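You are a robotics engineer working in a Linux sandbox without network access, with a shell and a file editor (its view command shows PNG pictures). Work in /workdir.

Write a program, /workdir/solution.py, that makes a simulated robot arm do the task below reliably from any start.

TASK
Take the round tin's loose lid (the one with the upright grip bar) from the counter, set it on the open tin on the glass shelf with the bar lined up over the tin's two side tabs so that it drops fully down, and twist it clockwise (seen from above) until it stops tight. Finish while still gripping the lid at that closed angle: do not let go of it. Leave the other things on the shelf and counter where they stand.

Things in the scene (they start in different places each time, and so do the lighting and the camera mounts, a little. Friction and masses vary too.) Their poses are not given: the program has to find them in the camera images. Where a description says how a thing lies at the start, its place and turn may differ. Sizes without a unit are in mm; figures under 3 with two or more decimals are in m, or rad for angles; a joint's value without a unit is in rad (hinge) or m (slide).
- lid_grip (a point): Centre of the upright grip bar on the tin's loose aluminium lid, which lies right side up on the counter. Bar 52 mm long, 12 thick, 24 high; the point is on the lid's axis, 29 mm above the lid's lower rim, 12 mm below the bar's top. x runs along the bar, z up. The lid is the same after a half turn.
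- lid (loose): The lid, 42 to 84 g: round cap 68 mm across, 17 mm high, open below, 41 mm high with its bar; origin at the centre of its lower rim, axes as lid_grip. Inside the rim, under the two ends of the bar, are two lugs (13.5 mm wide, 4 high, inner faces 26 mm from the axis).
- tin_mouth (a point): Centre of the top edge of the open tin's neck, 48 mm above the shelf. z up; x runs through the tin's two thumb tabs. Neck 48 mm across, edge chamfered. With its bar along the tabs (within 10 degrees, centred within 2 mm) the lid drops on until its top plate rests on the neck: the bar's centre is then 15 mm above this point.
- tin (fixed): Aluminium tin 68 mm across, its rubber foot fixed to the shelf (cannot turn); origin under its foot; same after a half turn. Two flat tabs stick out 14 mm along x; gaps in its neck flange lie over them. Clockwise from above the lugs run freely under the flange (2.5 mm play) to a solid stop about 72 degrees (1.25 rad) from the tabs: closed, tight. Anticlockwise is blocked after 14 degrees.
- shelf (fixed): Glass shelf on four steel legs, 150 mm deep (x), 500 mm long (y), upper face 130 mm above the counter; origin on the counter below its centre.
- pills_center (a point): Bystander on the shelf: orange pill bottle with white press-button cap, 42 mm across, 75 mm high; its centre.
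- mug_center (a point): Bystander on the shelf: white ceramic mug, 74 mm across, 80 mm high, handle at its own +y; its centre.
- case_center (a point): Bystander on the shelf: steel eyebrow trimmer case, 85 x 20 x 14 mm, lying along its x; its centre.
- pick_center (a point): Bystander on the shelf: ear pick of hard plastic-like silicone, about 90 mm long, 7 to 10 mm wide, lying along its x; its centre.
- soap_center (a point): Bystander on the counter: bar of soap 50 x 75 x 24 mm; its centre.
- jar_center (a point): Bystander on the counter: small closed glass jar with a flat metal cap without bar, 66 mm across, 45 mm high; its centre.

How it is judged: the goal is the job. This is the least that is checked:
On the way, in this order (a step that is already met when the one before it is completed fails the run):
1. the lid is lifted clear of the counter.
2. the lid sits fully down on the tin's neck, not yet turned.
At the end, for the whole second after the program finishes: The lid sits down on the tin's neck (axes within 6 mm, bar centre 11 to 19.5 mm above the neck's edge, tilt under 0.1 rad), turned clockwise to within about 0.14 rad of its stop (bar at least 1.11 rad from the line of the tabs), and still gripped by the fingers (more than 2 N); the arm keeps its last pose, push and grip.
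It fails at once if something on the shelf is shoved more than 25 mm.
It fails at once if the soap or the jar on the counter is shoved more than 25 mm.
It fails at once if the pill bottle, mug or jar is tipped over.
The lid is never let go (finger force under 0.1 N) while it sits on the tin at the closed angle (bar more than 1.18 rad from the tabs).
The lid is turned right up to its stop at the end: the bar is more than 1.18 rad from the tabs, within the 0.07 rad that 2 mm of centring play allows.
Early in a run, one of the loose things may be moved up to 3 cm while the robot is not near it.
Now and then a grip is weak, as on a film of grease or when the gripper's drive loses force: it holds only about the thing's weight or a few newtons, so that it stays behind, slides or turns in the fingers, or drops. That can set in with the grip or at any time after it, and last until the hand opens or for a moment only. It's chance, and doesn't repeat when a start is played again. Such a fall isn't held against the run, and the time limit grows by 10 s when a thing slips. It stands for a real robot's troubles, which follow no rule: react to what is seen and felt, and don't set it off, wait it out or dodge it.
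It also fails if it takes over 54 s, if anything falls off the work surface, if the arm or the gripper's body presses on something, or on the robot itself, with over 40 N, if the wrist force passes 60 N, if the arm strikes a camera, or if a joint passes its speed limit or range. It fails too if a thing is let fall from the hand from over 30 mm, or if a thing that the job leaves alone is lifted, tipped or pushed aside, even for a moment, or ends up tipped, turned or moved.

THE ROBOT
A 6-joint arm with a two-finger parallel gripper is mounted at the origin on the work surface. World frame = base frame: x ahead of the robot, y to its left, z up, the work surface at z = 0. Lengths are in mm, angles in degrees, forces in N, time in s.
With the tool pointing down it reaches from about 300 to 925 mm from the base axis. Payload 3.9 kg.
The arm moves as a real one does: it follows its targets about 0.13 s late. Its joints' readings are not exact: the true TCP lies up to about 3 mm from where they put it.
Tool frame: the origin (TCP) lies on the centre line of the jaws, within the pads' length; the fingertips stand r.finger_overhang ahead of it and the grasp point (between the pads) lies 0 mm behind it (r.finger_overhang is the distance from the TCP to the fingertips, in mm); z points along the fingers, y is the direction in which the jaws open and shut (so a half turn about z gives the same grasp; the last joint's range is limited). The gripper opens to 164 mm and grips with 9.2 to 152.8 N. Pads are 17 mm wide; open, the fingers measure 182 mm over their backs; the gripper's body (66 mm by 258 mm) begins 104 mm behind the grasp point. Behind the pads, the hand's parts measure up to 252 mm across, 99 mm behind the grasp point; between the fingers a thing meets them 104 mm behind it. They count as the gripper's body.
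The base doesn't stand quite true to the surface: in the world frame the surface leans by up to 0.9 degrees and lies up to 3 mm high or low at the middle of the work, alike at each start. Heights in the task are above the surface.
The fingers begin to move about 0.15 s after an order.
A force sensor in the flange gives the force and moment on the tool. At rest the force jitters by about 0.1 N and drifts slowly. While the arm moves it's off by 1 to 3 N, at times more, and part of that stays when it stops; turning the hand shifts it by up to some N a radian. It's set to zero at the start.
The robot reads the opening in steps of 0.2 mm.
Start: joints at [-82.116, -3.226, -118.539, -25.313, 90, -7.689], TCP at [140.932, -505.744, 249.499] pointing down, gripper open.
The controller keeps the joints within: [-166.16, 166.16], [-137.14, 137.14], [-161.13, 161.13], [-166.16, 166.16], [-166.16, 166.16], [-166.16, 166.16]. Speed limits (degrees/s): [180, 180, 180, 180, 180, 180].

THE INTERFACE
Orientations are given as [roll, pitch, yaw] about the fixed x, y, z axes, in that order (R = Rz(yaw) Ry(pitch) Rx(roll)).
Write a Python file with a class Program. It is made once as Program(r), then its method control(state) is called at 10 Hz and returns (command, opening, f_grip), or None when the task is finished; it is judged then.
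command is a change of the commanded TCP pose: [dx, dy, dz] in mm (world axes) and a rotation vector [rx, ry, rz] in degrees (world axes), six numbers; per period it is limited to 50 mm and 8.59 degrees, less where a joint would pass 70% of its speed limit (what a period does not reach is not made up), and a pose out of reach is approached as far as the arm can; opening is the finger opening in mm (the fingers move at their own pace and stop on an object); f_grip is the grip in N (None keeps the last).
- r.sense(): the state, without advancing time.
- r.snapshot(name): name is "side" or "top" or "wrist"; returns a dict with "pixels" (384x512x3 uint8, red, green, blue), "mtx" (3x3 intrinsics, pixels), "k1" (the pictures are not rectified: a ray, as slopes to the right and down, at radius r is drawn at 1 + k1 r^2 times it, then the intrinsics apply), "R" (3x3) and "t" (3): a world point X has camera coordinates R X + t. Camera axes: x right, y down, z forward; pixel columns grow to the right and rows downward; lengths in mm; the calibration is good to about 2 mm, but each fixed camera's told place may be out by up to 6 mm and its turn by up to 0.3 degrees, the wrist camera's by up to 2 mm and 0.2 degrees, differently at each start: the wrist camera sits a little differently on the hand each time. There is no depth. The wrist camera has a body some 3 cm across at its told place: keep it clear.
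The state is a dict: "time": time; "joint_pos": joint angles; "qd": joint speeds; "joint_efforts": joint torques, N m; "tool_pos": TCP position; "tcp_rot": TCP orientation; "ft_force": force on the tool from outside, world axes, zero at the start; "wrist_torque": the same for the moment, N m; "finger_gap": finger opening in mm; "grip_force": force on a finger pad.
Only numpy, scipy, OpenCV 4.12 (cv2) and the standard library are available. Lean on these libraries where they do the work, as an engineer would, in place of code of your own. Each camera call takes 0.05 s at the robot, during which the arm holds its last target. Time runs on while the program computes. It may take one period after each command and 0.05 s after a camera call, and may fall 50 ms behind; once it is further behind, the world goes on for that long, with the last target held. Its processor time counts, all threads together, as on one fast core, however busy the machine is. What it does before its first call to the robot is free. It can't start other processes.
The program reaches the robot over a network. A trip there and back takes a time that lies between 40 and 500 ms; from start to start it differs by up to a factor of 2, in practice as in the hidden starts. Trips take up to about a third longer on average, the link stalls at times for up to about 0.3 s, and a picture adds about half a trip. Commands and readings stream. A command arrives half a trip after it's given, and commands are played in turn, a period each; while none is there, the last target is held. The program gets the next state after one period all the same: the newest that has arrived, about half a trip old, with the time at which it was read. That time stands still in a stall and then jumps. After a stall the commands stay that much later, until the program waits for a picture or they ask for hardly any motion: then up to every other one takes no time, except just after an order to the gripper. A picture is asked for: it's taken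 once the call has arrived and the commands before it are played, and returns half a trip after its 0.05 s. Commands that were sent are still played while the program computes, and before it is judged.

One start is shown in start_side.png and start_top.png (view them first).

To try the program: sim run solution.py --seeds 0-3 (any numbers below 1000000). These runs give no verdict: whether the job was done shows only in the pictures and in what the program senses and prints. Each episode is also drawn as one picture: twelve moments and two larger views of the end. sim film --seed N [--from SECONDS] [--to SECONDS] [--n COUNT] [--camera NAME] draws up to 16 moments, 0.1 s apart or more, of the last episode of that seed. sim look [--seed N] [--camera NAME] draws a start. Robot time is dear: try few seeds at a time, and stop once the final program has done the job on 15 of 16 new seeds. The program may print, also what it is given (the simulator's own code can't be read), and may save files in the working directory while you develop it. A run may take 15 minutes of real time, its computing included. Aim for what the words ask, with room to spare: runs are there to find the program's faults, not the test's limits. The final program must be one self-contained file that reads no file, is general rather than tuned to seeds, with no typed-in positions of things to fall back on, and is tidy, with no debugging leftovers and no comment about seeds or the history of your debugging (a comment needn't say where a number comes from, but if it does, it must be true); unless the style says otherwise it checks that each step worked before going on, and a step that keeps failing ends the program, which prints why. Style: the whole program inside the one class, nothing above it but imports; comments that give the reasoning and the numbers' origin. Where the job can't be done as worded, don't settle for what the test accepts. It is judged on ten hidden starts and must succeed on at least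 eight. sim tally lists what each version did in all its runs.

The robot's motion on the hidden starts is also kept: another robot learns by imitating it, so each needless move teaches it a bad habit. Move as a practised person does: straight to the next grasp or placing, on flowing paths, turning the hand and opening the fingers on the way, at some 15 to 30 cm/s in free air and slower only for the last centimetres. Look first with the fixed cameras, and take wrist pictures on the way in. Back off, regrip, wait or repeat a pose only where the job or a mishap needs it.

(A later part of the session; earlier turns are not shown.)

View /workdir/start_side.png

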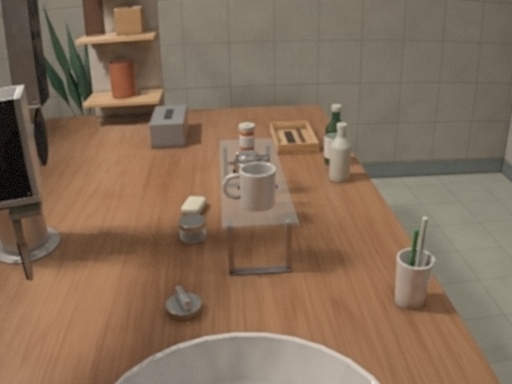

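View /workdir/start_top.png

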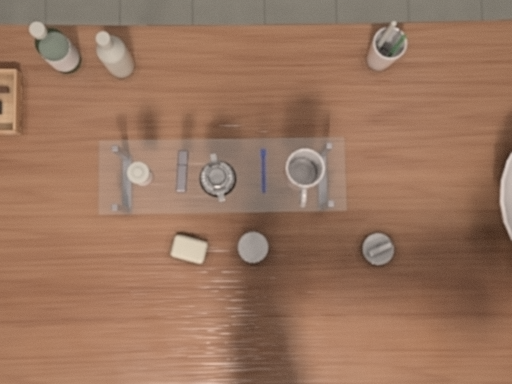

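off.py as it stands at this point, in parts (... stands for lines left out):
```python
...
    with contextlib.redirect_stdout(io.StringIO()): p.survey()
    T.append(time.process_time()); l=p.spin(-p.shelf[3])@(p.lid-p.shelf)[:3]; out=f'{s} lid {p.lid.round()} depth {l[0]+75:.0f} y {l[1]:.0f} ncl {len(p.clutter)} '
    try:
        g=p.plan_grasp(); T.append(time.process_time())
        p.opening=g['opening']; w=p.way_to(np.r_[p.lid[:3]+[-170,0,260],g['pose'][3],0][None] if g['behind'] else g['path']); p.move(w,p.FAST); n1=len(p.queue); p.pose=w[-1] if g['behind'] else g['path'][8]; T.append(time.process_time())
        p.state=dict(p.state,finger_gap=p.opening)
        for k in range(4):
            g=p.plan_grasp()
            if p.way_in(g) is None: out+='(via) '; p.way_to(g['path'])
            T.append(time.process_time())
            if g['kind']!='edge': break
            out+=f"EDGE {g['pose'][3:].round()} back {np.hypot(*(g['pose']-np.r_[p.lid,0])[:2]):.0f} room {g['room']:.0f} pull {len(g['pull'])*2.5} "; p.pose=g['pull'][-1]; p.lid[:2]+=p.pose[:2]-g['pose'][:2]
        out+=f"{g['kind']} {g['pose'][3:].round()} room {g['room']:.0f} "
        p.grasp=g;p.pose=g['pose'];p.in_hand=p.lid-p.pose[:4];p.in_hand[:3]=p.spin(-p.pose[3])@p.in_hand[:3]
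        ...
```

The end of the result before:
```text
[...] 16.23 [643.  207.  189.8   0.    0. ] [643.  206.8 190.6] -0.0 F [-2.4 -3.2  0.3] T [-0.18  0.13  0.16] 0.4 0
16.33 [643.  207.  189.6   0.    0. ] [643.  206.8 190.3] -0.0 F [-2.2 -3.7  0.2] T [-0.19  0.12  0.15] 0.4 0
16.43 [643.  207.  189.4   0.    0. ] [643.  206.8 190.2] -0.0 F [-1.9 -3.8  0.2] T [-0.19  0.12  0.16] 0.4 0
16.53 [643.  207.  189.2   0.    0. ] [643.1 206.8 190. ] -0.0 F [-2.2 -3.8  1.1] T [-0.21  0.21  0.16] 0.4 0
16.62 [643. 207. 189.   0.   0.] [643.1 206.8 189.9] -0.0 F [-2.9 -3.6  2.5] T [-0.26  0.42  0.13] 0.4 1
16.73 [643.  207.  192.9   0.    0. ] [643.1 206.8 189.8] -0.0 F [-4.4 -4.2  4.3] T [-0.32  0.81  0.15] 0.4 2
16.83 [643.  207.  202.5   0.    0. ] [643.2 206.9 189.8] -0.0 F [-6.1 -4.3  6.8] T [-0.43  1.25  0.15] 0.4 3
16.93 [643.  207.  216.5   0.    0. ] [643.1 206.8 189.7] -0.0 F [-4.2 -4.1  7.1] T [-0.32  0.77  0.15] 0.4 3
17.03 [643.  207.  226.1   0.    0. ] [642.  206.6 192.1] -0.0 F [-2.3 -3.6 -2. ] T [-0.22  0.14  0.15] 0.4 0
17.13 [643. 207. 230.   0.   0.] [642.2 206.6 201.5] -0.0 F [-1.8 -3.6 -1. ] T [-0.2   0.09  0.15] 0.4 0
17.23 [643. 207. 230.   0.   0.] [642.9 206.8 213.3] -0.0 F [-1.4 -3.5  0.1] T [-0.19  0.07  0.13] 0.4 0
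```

```bash
cd /workdir; cat > cal.py <<'E'
from off2 import *
from scipy.optimize import minimize
np.set_printoptions(suppress=True,linewidth=200,precision=2)
p=load(1)
def prep(sh):
    p.r.snapshot=lambda n:sh
    return p.picture('x')
S=[prep(s) for s in pickle.load(open('d/cal5.pkl','rb'))[1][1:]]
A=[prep(s) for s in pickle.load(open('d/cal5a.pkl','rb'))[1][1:]]
w=[q for q in pickle.load(open('d/ex1.pkl','rb'))[1] if q['cam']=='wrist']
def fit(S,mk,x0,sc):
    f=lambda d:-np.mean([p.score(s,mk((x0+d*sc)[4:]),(x0+d*sc)[:3],(x0+d*sc)[3])[0] for s in S])
    best=min((minimize(f,np.random.randn(len(x0))*.5,method='Powell') for _ in range(4)),key=lambda r:r.fun); return x0+best.x*sc,-best.fun
tw=lambda *q:np.vstack([np.vstack(q),np.vstack(q)*[-1,-1,1,-1,-1,1,1,1]])
for name,SS,c in(('5',S,[665,207.5,0,96.5]),('1',[prep(w[i]) for i in (1,2,12,13)],[662,-122.4,0,166.4])):
  for nm,mk,x in(('bore',lambda a:p.ring(a[0],178,light=-1,n=64),[19.5]),('rimout',lambda a:p.ring(a[0],178,light=1,n=64),[21.5]),('flout',lambda a:tw(p.ring(a[0],174.5,light=1,n=24,arc=(32,148))),[29.5]),('flin',lambda a:tw(p.ring(a[0],174.5,light=-1,n=24,arc=(32,148))),[23.8]),
    ('tab',lambda a:tw(p.line((36,-a[1]),(a[0],-a[1]),162,5,.5,1),p.line((a[0],-a[1]),(a[0],a[1]),162,5,.5,1),p.line((a[0],a[1]),(36,a[1]),162,5,.5,1)),[47.5,6]),('foot',lambda a:p.ring(a[0],132,light=-1,n=64),[37.5])):
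    print(name,nm,*fit(SS,mk,np.r_[c,x],np.r_[.3,.3,2,1,[.3]*len(x)]))
for SS,c in((A,[379,-254,5,64]),([prep(w[i]) for i in (6,7,8,9)],[502,-249,4,120])):
  for nm,mk,x in(('cap',lambda a:p.ring(a[0],17,grey=.7,either=.5,n=96),[34]),('capg',lambda a:p.ring(a[0],17,grey=1,n=96),[34]),('capl',lambda a:p.ring(a[0],17,light=1,n=96),[34]),('bar',lambda a:tw(p.line((a[0],a[1]),(-a[0],a[1]),41,16,either=1),p.line((a[0],-a[1]),(a[0],a[1]),41,4,either=1)),[25.5,5.5])):
    print(nm,*fit(SS,mk,np.r_[c,x],np.r_[.3,.3,2,1,[.3]*len(x)]))
cv2.imwrite('v.png',np.vstack([np.hstack([ortho(s,665,207.5,179,55,.25) for s in S[:4]]),np.hstack([ortho(s,379,-254,22,55,.25) for s in A]+[ortho(S[4],665,207.5,179,55,.25)])])[...,::-1])
E
python3 cal.py
```

View /workdir/v.png

```text
5 bore [666.79 207.65  -0.33  93.13  18.83] 0.34387843166477977
5 rimout [666.78 207.68  -0.3   95.24  21.35] 0.22392383772530594
5 flout [666.96 207.7    0.94  95.89  29.63] 0.23352135889387376
5 flin [666.7  207.64   2.64 101.74  23.52] 0.18705547021236274
5 tab [666.55 207.96  -0.26  96.24  47.52   5.41] 0.36499557604392374
5 foot [666.4  207.66   6.18  96.15  37.76] 0.32211795219045597
1 bore [ 663.21 -122.2     2.33  166.27   18.9 ] 0.3523148986423621
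1 rimout [ 663.16 -122.04    1.49  169.22   21.27] 0.2932797654575552
1 flout [ 663.06 -122.03    3.06  163.49   29.63] 0.3107124846768177
1 flin [ 663.2  -122.09    4.21  161.89   23.4 ] 0.31242585833630676
1 tab [ 663.13 -122.05    3.31  166.3    47.72    5.51] 0.4067111899028532
1 foot [ 661.92 -122.37    1.52  167.9    38.5 ] 0.2586379331205535
cap [ 379.03 -250.59   -2.2    68.3    34.8 ] 0.21646345437980016
capg [ 382.23 -248.86    8.8    66.71   34.09] 0.16441102847044123
capl [ 380.06 -250.12    1.16   66.31   34.31] 0.1464546596435462
bar [ 378.24 -253.39   -1.53   63.48   16.19    5.48] 0.19686405377772945
cap [ 501.75 -249.14    4.1   122.99   34.08] 0.5038830203312197
capg [ 501.79 -249.04    3.62  117.49   34.36] 0.4386358682671319
capl [ 501.64 -248.75    1.8   119.54   34.18] 0.402823607151125
bar [ 501.17 -247.45   -2.11  125.48   25.88    4.55] 0.3555716776289045
```

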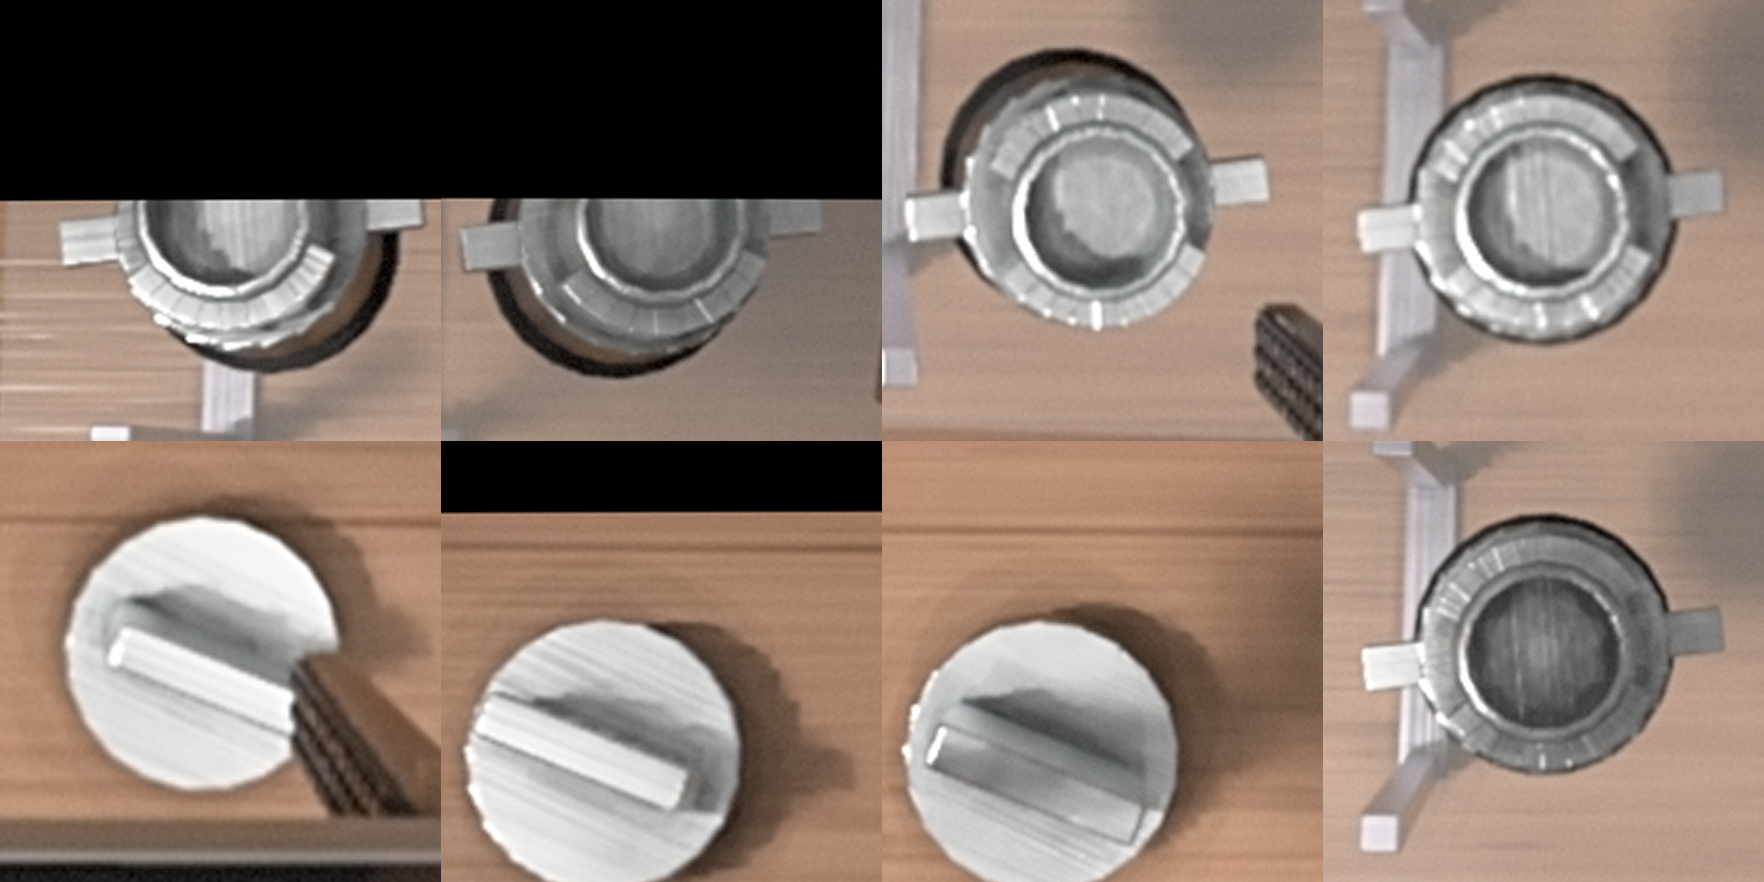

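```bash
cd /workdir; python3 - <<'E'
from ed import Ed
e=Ed()
e.rep('''    FAST, NEAR, CREEP = 270, 110, 12    # mm/s: free air, closing in, expecting contact
    GRIP = 45                           # N; holds the 0.8 N lid and gives torque to spare
''','''    SENSOR = 265                    # force sensor to TCP, from the moments of fingertip touches

    FAST, NEAR, CREEP = 270, 120, 10    # mm/s: free air, closing in, expecting contact
    # The arm gives only a millimetre to 10 to 45 N and reacts 0.35 s late, so the grip is
    # eased where the lid will bear: it then slides in the pads before the force gets high.
    GRIP, EASED, LIGHT = 40, 22, 10     # N
    TIGHT = 0.35                        # N m; several times the friction of the free turn
''')
e.rep("self.state = self.pose = self.job = None\n","self.state = self.pose = self.job = self.grasp = None\n        self.round_cap = False          # the open jaws stand round the cap, on the counter\n")
e.fn('run','''
    def run(self):
        self.survey()
        for _ in range(self.TRIES):
            if (yield from self.pick()) and (yield from self.carry()) and (yield from self.seat()):
                yield from self.twist()
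                return
            yield from self.recover()
        raise self.Failure("the lid could not be brought onto the tin")
''')
e.fn('pick','''
    def pick(self):
        """Grips the lid, first drawing it out if it lies too far under the shelf."""
        for _ in range(self.TRIES):
            self.plan_grasp()
            if not ((yield from self.reach_lid()) and (yield from self.close_on_lid())):
                return False
            if self.grasp["kind"] != "edge":
                return self.find_lid_in_hand(self.picture("wrist"))
            if not (yield from self.draw_out()):
                return False
        raise self.Failure("the lid does not come out from under the shelf")

    def reach_lid(self):
        """Brings the open jaws to the lid, aiming anew from wrist pictures on the way."""
        if not self.round_cap:
            # From behind the shelf the camera would see the lid too flatly, so then the
            # picture is taken in front, on the way over.
            lookout = np.r_[self.lid[:3] + [-170, 0, 260], self.grasp["pose"][3], 0]
            self.move(self.way_to(lookout[None] if self.grasp["behind"] else self.grasp["path"]), self.FAST, end=0.35)
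            yield from self.arrive()
            # A first picture makes sure of the room by the shelf. The second comes late,
            # when nobody will move the lid any more.
            if (self.grasp["room"] < 30 or self.grasp["behind"]) and not (yield from self.aim()):
                return False
        yield from self.head_in()
        if not (self.round_cap or self.grasp["behind"]):
            while self.queue and self.pose[2] > self.grasp["pose"][2] + 68:
                yield
            if not (yield from self.aim()):
                return False
            yield from self.head_in()
        self.round_cap = False
        if not (yield from self.arrive(limit=12)):
            self.report("touched something on the way to the lid")
            return False
        return True

    def aim(self):
        """Takes a wrist picture and plans the grip anew, while the hand goes slowly on."""
        shot = self.picture("wrist")
        way = self.way_in()
        if way is not None:
            self.move(way, self.NEAR / 2, start=1, gentle=True)
        yield
        if not self.find_lid_closely(shot):
            self.report("the lid is not where it was seen")
            return False
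        yield
        self.plan_grasp()
        return True

    def head_in(self):
        """Queues the last leg to the lid, going round to its start first if need be."""
        way = self.way_in()
        if way is None:
            self.round_cap, way = False, self.grasp["path"]
            self.move(self.way_to(way), self.FAST, start=0.2 * bool(self.queue), end=0.3)
            yield from self.arrive()
        self.move(way, self.NEAR, start=0 if self.round_cap else 0.7, gentle=True)

    def close_on_lid(self):
        """True if the jaws stop at the width expected."""
        grasp = self.grasp
        self.report(f"{grasp['kind']} grip at {grasp['pose'].round()}, {grasp['room']:.0f} mm clear")
        yield from self.close_jaws(self.EASED if grasp["kind"] == "edge" else self.GRIP)
        if not self.holding():
            self.report(f"missed the lid: jaws at {self.state['finger_gap']:.1f} mm")
            return False
        # The jaws have centred the lid between them, and squared the bar if they hold that.
        x, _, z = (self.lid[:3] - self.pose[:3]) @ self.spin(self.pose[3])
        self.in_hand = np.array([x, 0, z, 0 if grasp["kind"] == "bar" else self.wrap(self.lid[3] - self.pose[3])])
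        return True
''')
i=e.s.index("    def close_on(self"); j=e.s.index("    def draw_out"); e.s=e.s[:i]+e.s[j:]
# way_to belongs with the planning
i=e.s.index("    def way_to(self"); j=e.s.index("    def draw_out"); wt=e.s[i:j]; e.s=e.s[:i]+e.s[j:]
e.rep("    def ways_in(self",wt+"    def ways_in(self")
e.fn('draw_out','''
    def draw_out(self):
        """Slides the pinched lid to where it can be gripped properly, and lets go."""
        self.move(self.grasp["pull"], self.NEAR)
        yield from self.arrive(limit=15)
        yield from self.wait(1)
        if self.holding():
            self.lid[:2] += self.pose[:2] - self.grasp["pose"][:2]
        self.opening = self.grasp["opening"]
        yield from self.wait(3)
        self.round_cap = True
        return self.find_lid_closely(self.picture("wrist"))
''')
e.fn('carry','''
    def carry(self):
        """Lifts the lid and brings it to where the wrist camera sees the tin past it."""
        self.move(self.way_out(), self.FAST, end=0.2)
        while self.queue:
            if not self.holding():
                self.report("the lid slipped out of the fingers")
                return False
            yield
        return True
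''')
e.fn('seat','''
    def seat(self):
        """Lowers the lid onto the neck by sight and touch. True once it is fully down."""
        lookout = self.pose.copy()
        for _ in range(self.TRIES):
            yield
            shot = self.picture("wrist")
            self.move(self.way_down(), self.NEAR / 2, start=0.5)
            yield
            if not (self.holding() and self.find_lid_in_hand(shot, check=True)):
                self.report("the lid is no longer held as it should be")
                return False
            self.find_tin_closely(shot)
            yield
            way = self.way_down()
            self.move(way, self.NEAR, start=0.5, end=0.3, gentle=True)
            yield from self.arrive(limit=15)
            if (yield from self.press_down()):
                return True
            self.force = self.GRIP
            if not self.holding():
                return False
            self.move(self.curve(self.pose, self.raised(self.pose, 25), self.raised(way[-1], 30), lookout), self.NEAR)
            yield from self.arrive(limit=40)
        raise self.Failure("the lid does not drop onto the neck")
''')
e.fn('press_down','''
    def press_down(self):
        """Creeps down until the lid bears on the neck. If it lands on the flange, 10 mm or more
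        higher, it is slid towards the side that bears until it drops. True if fully down."""
        seat = self.tin[2] + self.SEAT - self.in_hand[2]
        self.force, slid = self.EASED, 0
        yield
        self.rest, self.rest_moment = self.state["ft_force"].copy(), self.state["wrist_torque"].copy()
        while self.pose[2] > seat - 6 and slid < 6 and self.holding():
            push, high = self.felt()[2], self.state["tool_pos"][2] - seat
            if push < 4:
                step = np.r_[0, 0, -self.CREEP / 10, 0, 0] + self.give_way(4)
                self.force = self.LIGHT if self.pose[2] < seat + 6 else self.EASED
            elif high > 5:
                step = np.r_[0.4 * self.bearing_side(), 0.3 * (push > 15), 0, 0]
                slid += 0.4
            else:
                self.report(f"lid down, {high:+.1f} mm from where the seat was seen, after a slide of {slid:.1f} mm")
                self.in_hand[2] = self.tin[2] + self.SEAT - self.pose[2]
                return True
            self.queue.append(self.pose + step)
            yield
        self.report("the lid did not come to rest on the neck")
        return False
''')
e.fn('twist','''
    def twist(self):
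        """Turns the lid to its stop, and checks by feel and by sight that it is there."""
        for _ in range(self.TRIES):
            tight = yield from self.turn_to_stop()
            seen = self.find_lid_in_hand(self.picture("wrist"), check=True)
            self.report(f"lid turned {self.lid_turn():.1f} degrees, {'tight' if tight else 'not tight'}")
            # Within 6 degrees of the stop is as close as the two sightings can tell.
            if tight and self.gripping() and self.lid_turn() > self.STOP_ANGLE - 6:
                return
            if not (seen and self.holding(15)):
                raise self.Failure("lost hold of the lid on the tin")
            if tight and self.gripping():
                yield from self.turn_back(0)        # it jammed early: a lug met the flange
                yield from self.press_down()
            else:
                yield from self.regrip()
        raise self.Failure("the lid does not turn to its stop")

    def turn_to_stop(self):
        """Turns briskly, the last 6 degrees slowly. True if the stop is felt."""
        step = 0
        while self.lid_turn() < self.STOP_ANGLE + 10 and self.gripping():
            if self.twist_felt() > self.TIGHT:
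                break
            step = min(step + 1.5, 6.5, max(0.7, (self.STOP_ANGLE - 6 - self.lid_turn()) / 2.5))
            self.queue.append(self.turned(self.pose, -step) + self.give_way(7) + self.bear_lightly())
            yield
            self.force = self.EASED
        yield from self.wait(3)
        self.force = self.GRIP
        yield from self.wait(2)
        return self.twist_felt() > self.TIGHT / 2

    def turn_back(self, angle):
        """Turns the lid back until it is no more than angle from the tabs."""
        if self.lid_turn() > angle:
            turns = np.linspace(0, self.lid_turn() - angle, 12)
            self.move(np.array([self.turned(self.pose, turn) for turn in turns]), self.NEAR)
            yield from self.arrive()

    def regrip(self):
        """Takes a fresh hold of the seated lid. It must not be let go at the closed angle, so
        it is first turned back from there, and seen to have followed."""
        self.report("the grip is weak: taking a fresh hold")
        if self.lid_turn() > self.CLOSED_ANGLE - 12:
            yield from self.turn_back(self.CLOSED_ANGLE - 35)
            if not self.find_lid_in_hand(self.picture("wrist"), check=True) or self.lid_turn() > self.CLOSED_ANGLE - 7:
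                return
        self.opening = self.grasp["opening"]
        yield from self.wait(3)
        bar = self.pose[3] + self.in_hand[3]
        self.in_hand = self.first_hold.copy()
        self.move(self.curve(self.pose, self.hand_for(self.tin[:3] + [0, 0, self.SEAT], bar - self.in_hand[3])), self.NEAR)
        yield from self.arrive()
        yield from self.close_jaws(self.GRIP)

    def lid_turn(self):
        """How far the bar is turned clockwise from the tabs, from -45 to 135 degrees."""
        return self.wrap(self.tin[3] - self.pose[3] - self.in_hand[3] - 45) + 45
''')
e.fn('recover','''
    def recover(self):
        """Gets the hand empty and clear, and finds the lid again."""
        self.queue.clear()
        if self.holding() and self.pose[2] > 100:
            yield from self.put_back()
        self.opening = self.grasp["opening"]
        if self.pose[2] < self.grasp["path"][0, 2]:
            yield from self.wait(2)
            self.move(self.way_up(), self.NEAR)
            yield from self.arrive()
        self.round_cap = False
        if self.find_lid_closely(self.picture("wrist")):
            return
        self.move(self.way_to(self.home[None]), self.FAST)
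        yield from self.arrive()
        self.find_lid_from_above(self.picture("top"))

    def put_back(self):
        """Stands a lid that has shifted in the fingers on the counter where it came from."""
        leg = self.grasp["path"]
        self.move(self.way_to(leg), self.FAST, end=0.3)
        yield from self.arrive()
        self.force = self.LIGHT
        self.move(leg, self.NEAR / 2, start=1, gentle=True)
        yield from self.arrive(limit=20)
''')
e.fn('jaws_still','''
    def close_jaws(self, force):
        self.opening, self.force = 0.0, force
        yield from self.wait(3)
        for _ in range(12):
            gap = self.state["finger_gap"]
            yield
            if self.gripping() or self.grasp["opening"] - 5 > gap > self.state["finger_gap"] > gap - 0.3 or gap < 3:
                return
''')
e.fn('holding','''
    def holding(self, slack=6):
        return abs(self.state["finger_gap"] - self.grasp["width"]) < slack

    def gripping(self):
        return self.holding() and self.state["grip_force"] > 0.7 * self.LIGHT
''')
e.fn('give_way','''
    def twist_felt(self):
        """The moment about the lid's axis that resists a clockwise turn, N m."""
        return self.moment_felt()[2]

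    def moment_felt(self):
        """The moment on the lid about the centre of its rim."""
        arm = self.SENSOR * self.axes(self.pose)[:, 2] + self.spin(self.pose[3]) @ self.in_hand[:3]
        return self.state["wrist_torque"] - self.rest_moment - np.cross(arm / 1000, self.felt())

    def bearing_side(self):
        """The direction, from the lid's axis, in which it is being pushed up."""
        mx, my, _ = self.moment_felt()
        return np.array([-my, mx]) / max(np.hypot(mx, my), 0.05)

    def give_way(self, slack):
        """A small step along a sideways force over slack, so that the neck can centre the lid."""
        side = self.felt()[:2]
        size = np.linalg.norm(side)
        return np.r_[side / max(size, 1) * np.clip(0.02 * (size - slack), 0, 0.3), 0, 0, 0]

    def bear_lightly(self):
        """A small step towards a push of 3 N; small enough to be stable at 45 N/mm."""
        return np.r_[0, 0, np.clip(0.008 * (self.felt()[2] - 3), -0.1, 0.2), 0, 0]
''')
e.fn('hand_distance','''
    def hand_boxes(self, opening):
        """Corners of boxes round the hand's y >= 0 half, in the tool frame. The body's section
        is from the task, the other sizes are judged from pictures."""
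        jaw = opening / 2
        return np.array([((-33, -1, -240), (33, 129, -104)),                # body
                         ((-26, -1, -104), (26, jaw + 46, -97)),            # finger carriage
                         ((-13, jaw, -100), (13, jaw + 20, -35)),           # finger root
                         ((-9, jaw, -35), (9, jaw + 10, self.overhang)),    # pad
                         ((-42, -42, -365), (42, 42, -240)),                # last joint
                         ((60, -20, -244), (101, 20, -203))], "f4")         # camera

    def hand_distance(self, poses, points, opening):
        """Least distance from the hand to points (one set, or a set per pose)."""
        local = ((points - poses[:, None, :3]) @ self.axes(poses)).astype("f4")
        local = np.ascontiguousarray(np.moveaxis(local, -1, 0))
        local[1] = np.abs(local[1])
        least = np.inf
        for low, high in self.hand_boxes(opening)[..., None, None]:
            beyond = np.maximum(np.maximum(low - local, local - high), 0)
            least = np.minimum(least, (beyond * beyond).sum(0).min(1))
        return np.sqrt(least)
''')
e.rep('''        round_cap = self.pose[2] < 60       # the open jaws stand round the cap already
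''','''        near = self.pose[2] < 200
''')
e.rep('''                cost = (np.abs(poses[:, 3] - self.pose[3]) * (0.15 if self.pose[2] > 200 else 0.6)
                        + np.abs(poses[:, 4]) + 0.1 * np.abs(poses[:, 3]) + back * (3 if kind == "edge" else 1)
                        + 5 * np.maximum(self.ROOMY - room, 0) + (100 * round_cap if kind == "bar" else 45))
''','''                turn, lean = np.abs(poses[:, 3:] - self.pose[3:]).T
                cost = (np.abs(poses[:, 4]) + 0.1 * np.abs(poses[:, 3]) + back * (3 if kind == "edge" else 1)
                        + (turn + 0.8 * lean if near else 0.15 * turn) + 5 * np.maximum(self.ROOMY - room, 0)
                        + (200 * self.round_cap if kind == "bar" else 45))
''')
e.rep('''                    if grasp["path"] is not None:
                        return grasp
''','''                    if grasp["path"] is not None:
                        self.grasp, self.opening = grasp, grasp["opening"]
                        return
''')
e.fn('way_in','''
    def way_in(self):
        """Joins the planned last leg from where the hand is; None if it is too far off for that."""
        grasp, planned = self.grasp, self.grasp["path"]
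        rest = planned[np.abs(planned[:-8, 2] - self.pose[2]).argmin():]
        off = self.pose - rest[0]
        if self.round_cap:
            way = self.curve(self.pose, grasp["pose"]) if grasp["kind"] != "bar" and abs(off[3]) < 25 else None
        elif np.linalg.norm(off[:3]) < 80:
            # The hand is back on the leg before the fingers are down beside the bar.
            fade = np.interp(rest[:, 2], [planned[-1, 2] + 18, max(rest[0, 2], planned[-1, 2] + 19)], [0, 1])[:, None]
            way = np.vstack([self.pose, rest + off * fade ** 2 * (3 - 2 * fade)])
        else:
            way = None
        return None if way is None else self.clearest([way], grasp["opening"], must=False)

    def way_up(self):
        """Back out along the last leg."""
        planned = self.grasp["path"][::-1]
        rest = planned[np.abs(planned[:-2, 2] - self.pose[2]).argmin():]
        return rest + (self.pose - rest[0]) * np.linspace(1, 0, len(rest))[:, None]

    def way_down(self):
        """From the lookout to where the lid's rim is 3 mm over the neck, the bar over the tabs."""
        yaw = self.pose[3] + self.wrap(self.tin[3] - self.in_hand[3] - self.pose[3])
        hover = self.hand_for(self.tin[:3] + [0, 0, self.MOUTH + 3], yaw)
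        return self.curve(self.pose, self.raised(hover, 20), hover)
''')
# seeing
i=e.s.index("        self.lid_model = "); j=e.s.index("    def picture")
e.s=e.s[:i]+'''        self.lid_model = ring(self.CAP_RADIUS + 0.15, self.CAP_HEIGHT, grey=0.8, either=0.4, n=120)
        self.grain_model = np.vstack([line((22, y), (-22, y), 25, 15) for y in np.arange(-18, 18.1, 0.75)])
        self.tin_model = np.vstack([ring(37.5, 132, light=-1), ring(30, 174.5, light=0.7), ring(35, 160, grey=1)])
        self.tabs_model = twice(line((36, -5.5), (47.6, -5.5), 162.5, 6, light=0.5, grey=1),
                                line((47.6, -5.5), (47.6, 5.5), 162.5, 6, light=0.5, grey=1),
                                line((47.6, 5.5), (36, 5.5), 162.5, 6, light=0.5, grey=1))
        self.neck_model = np.vstack([ring(18.9, self.MOUTH, light=-1, n=56), ring(21.3, self.MOUTH, light=0.6, n=56),
                                     ring(38, 134, light=-0.4, n=48), self.tabs_model,
                                     twice(ring(29.6, 175.5, light=0.8, n=20, arc=(32, 148)),
                                           ring(23.5, 176, light=-0.6, n=20, arc=(32, 148)))])

'''+e.s[j:]
e.rep('''        shot["edges"] = cv2.merge(slopes)
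''','''        shot["edges"] = cv2.merge(slopes)
        if camera == "wrist":
            on_hand = dict(shot, R=self.mount[0], t=self.mount[1])
            for box, side in itertools.product(self.hand_boxes(self.state["finger_gap"])[:4], (1, -1)):
                corners = np.array(list(itertools.product(*box.T))) * [1.06, side, 1]
                corners[:, 2] = np.maximum(corners[:, 2], -190)     # the rest is behind the lens
                hull = cv2.convexHull(self.project(on_hand, corners).round().astype("i4"))
                cv2.fillConvexPoly(shot["edges"], hull, (0, 0, 0, 0))
''')
e.rep('''    def score(self, shot, model, places, yaw):
        """How well the model's edges show in the picture, for each of the places."""
''','''    def steps(self, shot, model, places, yaw):
        """The steps in lightness and greyness across the model's edges, at each of the places."""
''')
e.rep('''        light, grey = (step / np.sqrt(np.abs(step) + 0.02) for step in (light, grey))
''','''        return [step / np.sqrt(np.abs(step) + 0.02) for step in (light, grey)]

    def score(self, shot, model, places, yaw):
        """How well the model's edges show in the picture, for each of the places."""
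        light, grey = self.steps(shot, model, places, yaw)
''')
e.fn('refine','''
    def refine(self, shot, model, pose, firm=0.0005):
        """Polishes a pose, its height too, which shows in the outline's size; firm is the score
        charged per square mm of change in height. Height is varied along the line of sight,
        so that it hardly mixes with the other three."""
        sight = pose[:3] + [0, 0, model[:, 2].mean()] + shot["R"].T @ shot["t"]
        basis = np.diag([0.5, 0.5, 1, 1.5])
        basis[2, :3] = 2 * sight / sight[2]

        def misfit(change):
            trial = pose + change @ basis
            return firm * (trial[2] - pose[2]) ** 2 - self.score(shot, model, trial[:3], trial[3])[0]

        fit = minimize(misfit, np.zeros(4), method="Nelder-Mead", options=dict(
            initial_simplex=np.vstack([np.zeros(4), np.eye(4)]), xatol=0.05, fatol=1e-4, maxfev=120))
        return pose + fit.x @ basis, -fit.fun

    def bar_yaw(self, shot, place, yaws):
        """The bar's edges and the brushed grain of the cap all run one way: the yaw along which
        steps in lightness add up best."""
        def order(yaw):
            light, _ = self.steps(shot, self.grain_model, place, yaw)
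            return (light.reshape(-1, 15).mean(1) ** 2).sum()

        return max(max(yaws, key=order) + np.arange(-3, 3.1, 0.5), key=order)

    @staticmethod
    def surface(place):
        """The counter's height in the base frame: a plane through heights that were measured by
        touch and from pairs of pictures. The base stands alike at each start."""
        return 10.2 - 0.013 * place[0] - 0.002 * place[1]
''')
e.fn('find_lid_closely','''
    def find_lid_closely(self, shot):
        """Finds the lid on the counter again, as it may have been moved 30 mm, and with it the
        shelf's front edge, which the top camera places up to a centimetre off."""
        level = self.surface(self.lid)
        lid, _ = self.search(shot, self.lid_model[::3], np.r_[self.lid[:2], level, 0], 45, 1.5)
        lid, sure = self.refine(shot, self.lid_model, lid)
        if sure < 0.13:
            return False
        lid[2] = np.clip(lid[2], level - 2, level + 3)      # the fingertips must not hit the counter
        self.lid = np.r_[lid[:3], self.bar_yaw(shot, lid[:3], np.arange(0, 180, 5))]
        self.hide(shot, lid, 37, (0, self.CAP_HEIGHT))
        shelf, sure = self.search(shot, self.front_model, self.shelf, (16, 0), 0.5, np.arange(-0.75, 0.8, 0.25))
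        if sure > 0.06:
            for thing in (self.mug, self.tin):
                thing[:2] += shelf[:2] - self.shelf[:2]
            self.shelf = shelf
            self.map_obstacles()
        return True
''')
e.fn('find_lid_in_hand','''
    def find_lid_in_hand(self, shot, check=False):
        """Measures the held lid from the TCP, in a frame in which it lies level. The camera's
        error is then in this and in the tin's place alike, and cancels. The lid shows best on
        the counter, so a later check takes a new place only if that fits clearly better."""
        held = dict(shot, R=self.mount[0] @ self.axes(self.grasp["pose"] * [0, 0, 0, 0, 1]).T, t=self.mount[1])
        lid, sure = self.refine(held, self.lid_model, self.search(
            held, self.lid_model, self.in_hand, (12 if check else 6, 3), 1)[0], firm=0.0003 if check else 0.002)
        if check and (sure < 1.5 * self.score(held, self.lid_model, self.in_hand[:3], 0)[0]
                      or np.linalg.norm((lid - self.in_hand)[:3]) < 2):
            lid = self.in_hand
        if sure < 0.05:
            return False
        if self.grasp["kind"] == "bar" and self.holding(2):
            yaw = 0
        else:
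            yaw = self.bar_yaw(held, lid[:3], self.in_hand[3] + np.arange(-40, 41, 5))
        self.in_hand = np.r_[lid[:3], yaw]
        if not check:
            self.first_hold = self.in_hand.copy()
        self.hide(held, lid, 37, (0, self.CAP_HEIGHT))
        return True
''')
e.fn('find_tin_closely','''
    def find_tin_closely(self, shot):
        tin, _ = self.search(shot, self.neck_model[::2], self.tin, 20, 1)
        tin, _ = self.search(shot, self.neck_model, tin, 1, 1, range(-21, 22, 3))
        self.tin, sure = self.refine(shot, self.neck_model, tin)
        if sure < 0.05:
            raise self.Failure("the tin's neck is not to be seen")
''')
e.rep('''            raise self.Failure("the tin is not to be seen")
''','''            raise self.Failure("the tin is not to be seen")
        for thing in (self.shelf, self.mug, self.tin):
            thing[2] = self.surface(thing)
''')
e.rep('''        self.report(f"lid at {self.lid''','''        self.lid[2] = self.surface(self.lid)
        self.report(f"lid at {self.lid''')
e.rep('''        self.discs = discs
''','''        if not discs:
            raise self.Failure("the lid is not to be seen")
''')
e.rep("        sure, self.lid = max(","        _, self.lid = max(")
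e.save()
s=open('off.py').read()
s=s.replace("g=p.plan_grasp()","p.plan_grasp(); g=p.grasp").replace("p.way_in(g)","p.way_in()").replace("p.pose=g['pull'][-1];","p.pose=g['pull'][-1]; p.round_cap=True;")
open('off.py','w').write(s)
s=open('hook.txt').read()
s=s.replace("    def map_obs","    def bar_yaw(s,*a):\n        o=super().bar_yaw(*a); s.report(f'   bar {o:.1f}'); return o\n    def map_obs").replace("if o is None or","if o is None or len(s.log)%10==0 or")
s=s.replace("def dump(s): pickle","def dump(s): pickle")
open('hook.txt','w').write(s)
E
export OMP_NUM_THREADS=1 OPENBLAS_NUM_THREADS=1; python3 off.py > o.txt; grep -E "EDGE|FAIL|via" o.txt;  bash dev.sh 0,1,5; python3 show.py 0 1 5
```

View /workdir/v.png

```text
2 lid [ 533. -212.    4.  140.] depth 64 y -54 ncl 172 (via) EDGE [ -3. -58.] back 10 room 16 pull 132.5 cap [-3. -8.] room 25 look [ 474. -288.  245.  -46.   -8.] n 18 21 len 1.56 [0.15 0.09 0.   0.1  0.03 0.09]
4 lid [508. -17.   4. 176.] depth 61 y -126 ncl 184 (via) EDGE [  4. -62.] back 10 room 17 pull 135.0 cap [ 2. -8.] room 17 look [471. -21. 245. -51.  -8.] n 24 20 len 1.59 [0.15 0.09 0.02 0.1  0.03 0.09]
7 lid [ 513. -196.    4.   16.] depth 47 y -291 ncl 123 cap [-94.  -8.] room 23 FAIL there is no clear way for the arm ['way_out', 'clearest'] [0.14 0.03 0.   0.03]
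55 lid [496. -75.   4. 128.] depth 26 y -24 ncl 181 EDGE [-3. 22.] back 29 room 11 pull 45.0 cap [-3. 14.] room 13 look [483.  -8. 245. -54.  14.] n 25 17 len 1.34 [0.15 0.05 0.   0.05 0.03 0.08]
58 lid [552. -16.   3. 108.] depth 51 y -79 ncl 167 (via) EDGE [  4. -64.] back 10 room 17 pull 145.0 cap [ 2. -8.] room 17 look [519.  51. 244.   7.  -8.] n 26 21 len 1.57 [0.15 0.1  0.   0.1  0.03 0.09]
60 lid [ 527. -236.    4.   12.] depth 45 y -66 ncl 186 EDGE [ 4. 38.] back 25 room 18 pull 92.5 cap [4. 8.] room 21 look [ 517. -387.  245.   84.    8.] n 19 17 len 1.21 [0.14 0.06 0.   0.05 0.03 0.03]
62 lid [478.  12.   4. 140.] depth 26 y 4 ncl 182 FAIL there is no clear way for the arm ['way_to', 'clearest'] [0.16 0.1 ]
66 lid [520. -80.   4. 136.] depth 37 y -128 ncl 198 EDGE [ 2. 26.] back 29 room 8 pull 27.5 cap [ 2. 27.] room 6 FAIL there is no clear way for the arm ['way_out', 'clearest'] [0.15 0.05 0.   0.05 0.03]
71 lid [470.  70.   4. 104.] depth 10 y -25 ncl 152 EDGE [ 1. 20.] back 15 room 10 pull 55.0 cap [1. 4.] room 15 look [477. -97. 244.  26.   4.] n 30 16 len 1.20 [0.15 0.04 0.   0.04 0.02 0.02]
77 lid [ 483. -123.    4.   76.] depth 35 y -116 ncl 187 (via) EDGE [  8. -66.] back 16 room 14 pull 160.0 cap [  8. -20.] room 25 look [452. -34. 246.  35. -20.] n 20 21 len 1.56 [0.17 0.13 0.   0.13 0.04 0.09]
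81 lid [558.   8.   3. 152.] depth 79 y 104 ncl 190 (via) EDGE [  0. -54.] back 10 room 17 pull 117.5 cap [ 0. -8.] room 26 look [ 487. -241.  245.  -44.   -8.] n 27 24 len 1.44 [0.17 0.1  0.   0.11 0.04 0.09]
98 lid [530. 112.   3. 176.] depth 69 y 60 ncl 200 (via) EDGE [ -1. -58.] back 10 room 19 pull 127.5 cap [-1. -8.] room 26 look [479. -71. 245. -78.  -8.] n 31 22 len 1.49 [0.15 0.09 0.   0.11 0.03 0.09]
seed 0: ran (16.27 s, 0.15 s of it while the program computed)
  peaks (forces smoothed over 0.04 s; joint_speed as a share of its limit): {'wrist_N': 20.26, 'joint_speed': 0.52}
    TAG dd5dc7
      0.0 s  lid at [471. 162.   4.  24.], tin at [568. 216.   2.  36.]
      0.0 s     shelf [555.   56.    2.9  -3.5]
      3.9 s     fit lid [4.7340e+02 1.4865e+02 4.3600e+00 2.8000e-01] 0.56
      3.9 s     bar 24.0
      3.9 s     shelf [552.5  56.    2.9  -3.5]
      4.6 s     fit lid [473.45 148.25   3.39   2.85] 0.53
      4.6 s     bar 24.0
      4.6 s     shelf [552.5  56.    2.9  -3.2]
      5.5 s  cap grip at [468. 149.  22.  -3.  20.], 19 mm clear
      5.9 s     fit lid [  5.14   1.63 -18.63  29.66] 0.19
      5.9 s     bar 27.2
      8.1 s     fit lid [  4.77   1.52 -20.57  28.56] 0.11
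      8.1 s     bar 27.2
      8.1 s     fit tin [565.5  217.13   2.3   38.78] 0.21
     11.3 s  lid down, +0.4 mm from where the seat was seen, after a slide of 0.0 mm
     14.7 s     fit lid [  5.11   1.88 -18.37  29.67] 0.14
     14.7 s     bar 28.2
     14.7 s  lid turned 73.9 degrees, tight
seed 1: ran (29.28 s, 0.09 s of it while the program computed)
  peaks (forces smoothed over 0.04 s; joint_speed as a share of its limit): {'wrist_N': 23.82, 'joint_speed': 0.41}
    TAG d94b1e
      0.0 s  lid at [ 472. -233.    5.  116.], tin at [ 658. -119.    2.  167.]
      0.0 s     shelf [648.   54.    1.7   3.2]
      2.7 s     fit lid [ 4.7929e+02 -2.3915e+02  5.2000e+00  4.0000e-01] 0.53
      2.7 s     bar 124.5
      3.3 s     fit lid [ 5.0219e+02 -2.4920e+02  4.5300e+00  2.4000e-01] 0.53
      3.3 s     bar 125.0
      4.6 s  cap grip at [ 502. -249.   21.  -17.    4.], 20 mm clear
      5.1 s     fit lid [ -2.67   3.27 -16.8  -38.78] 0.21
      5.1 s     bar -37.8
      7.2 s     fit lid [ -3.14   3.17 -18.03 -36.15] 0.12
      7.2 s     bar -60.2
      7.2 s     fit tin [ 662.13 -122.89    2.23  166.6 ] 0.25
     10.7 s  the lid did not come to rest on the neck
     12.2 s     fit lid [ -3.16   2.97 -19.66 -58.83] 0.12
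     12.2 s     bar -60.2
     12.2 s     fit tin [ 661.97 -122.93    2.39  166.44] 0.23
     15.8 s  the lid did not come to rest on the neck
     17.4 s     fit lid [ -2.9    2.87 -19.46 -59.05] 0.12
     17.4 s     bar -61.2
     17.4 s     fit tin [ 662.   -122.91    2.52  166.48] 0.23
     21.1 s  the lid did not come to rest on the neck
     22.7 s     fit lid [ -1.85   3.23 -18.86 -60.31] 0.12
     22.7 s     bar -59.8
     22.7 s     fit tin [ 662.04 -122.91    2.12  166.48] 0.22
     26.6 s  the lid did not come to rest on the neck
     27.8 s  giving up: the lid does not drop onto the neck
seed 5: ran (16.09 s, 0.08 s of it while the program computed)
  peaks (forces smoothed over 0.04 s; joint_speed as a share of its limit): {'wrist_N': 23.9, 'joint_speed': 0.36}
    TAG c49c66
      0.0 s  lid at [ 376. -251.    6.   68.], tin at [662. 204.   1.  94.]
      0.0 s     shelf [659.   32.    1.6  -1.5]
      3.1 s     fit lid [ 379.1  -253.93    5.39    0.59] 0.51
      3.1 s     bar 68.0
      4.0 s  bar grip at [ 379. -254.   38. -112.    0.], 77 mm clear
      4.5 s     fit lid [  0.11   1.2  -33.37   0.69] 0.31
      8.1 s     fit lid [ -0.06   1.06 -35.32   2.94] 0.21
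      8.1 s     fit tin [6.6387e+02 2.0847e+02 4.2000e-01 9.6540e+01] 0.25
     11.3 s  lid down, +1.2 mm from where the seat was seen, after a slide of 0.0 mm
     14.5 s     fit lid [ -0.27   1.2  -32.56   0.15] 0.17
     14.5 s  lid turned 73.5 degrees, tight
seed 0 drawn, picture: /workdir/pics/film_14_0.png
seed 1 drawn, picture: /workdir/pics/film_14_1.png
seed 5 drawn, picture: /workdir/pics/film_14_5.png
3 run
```

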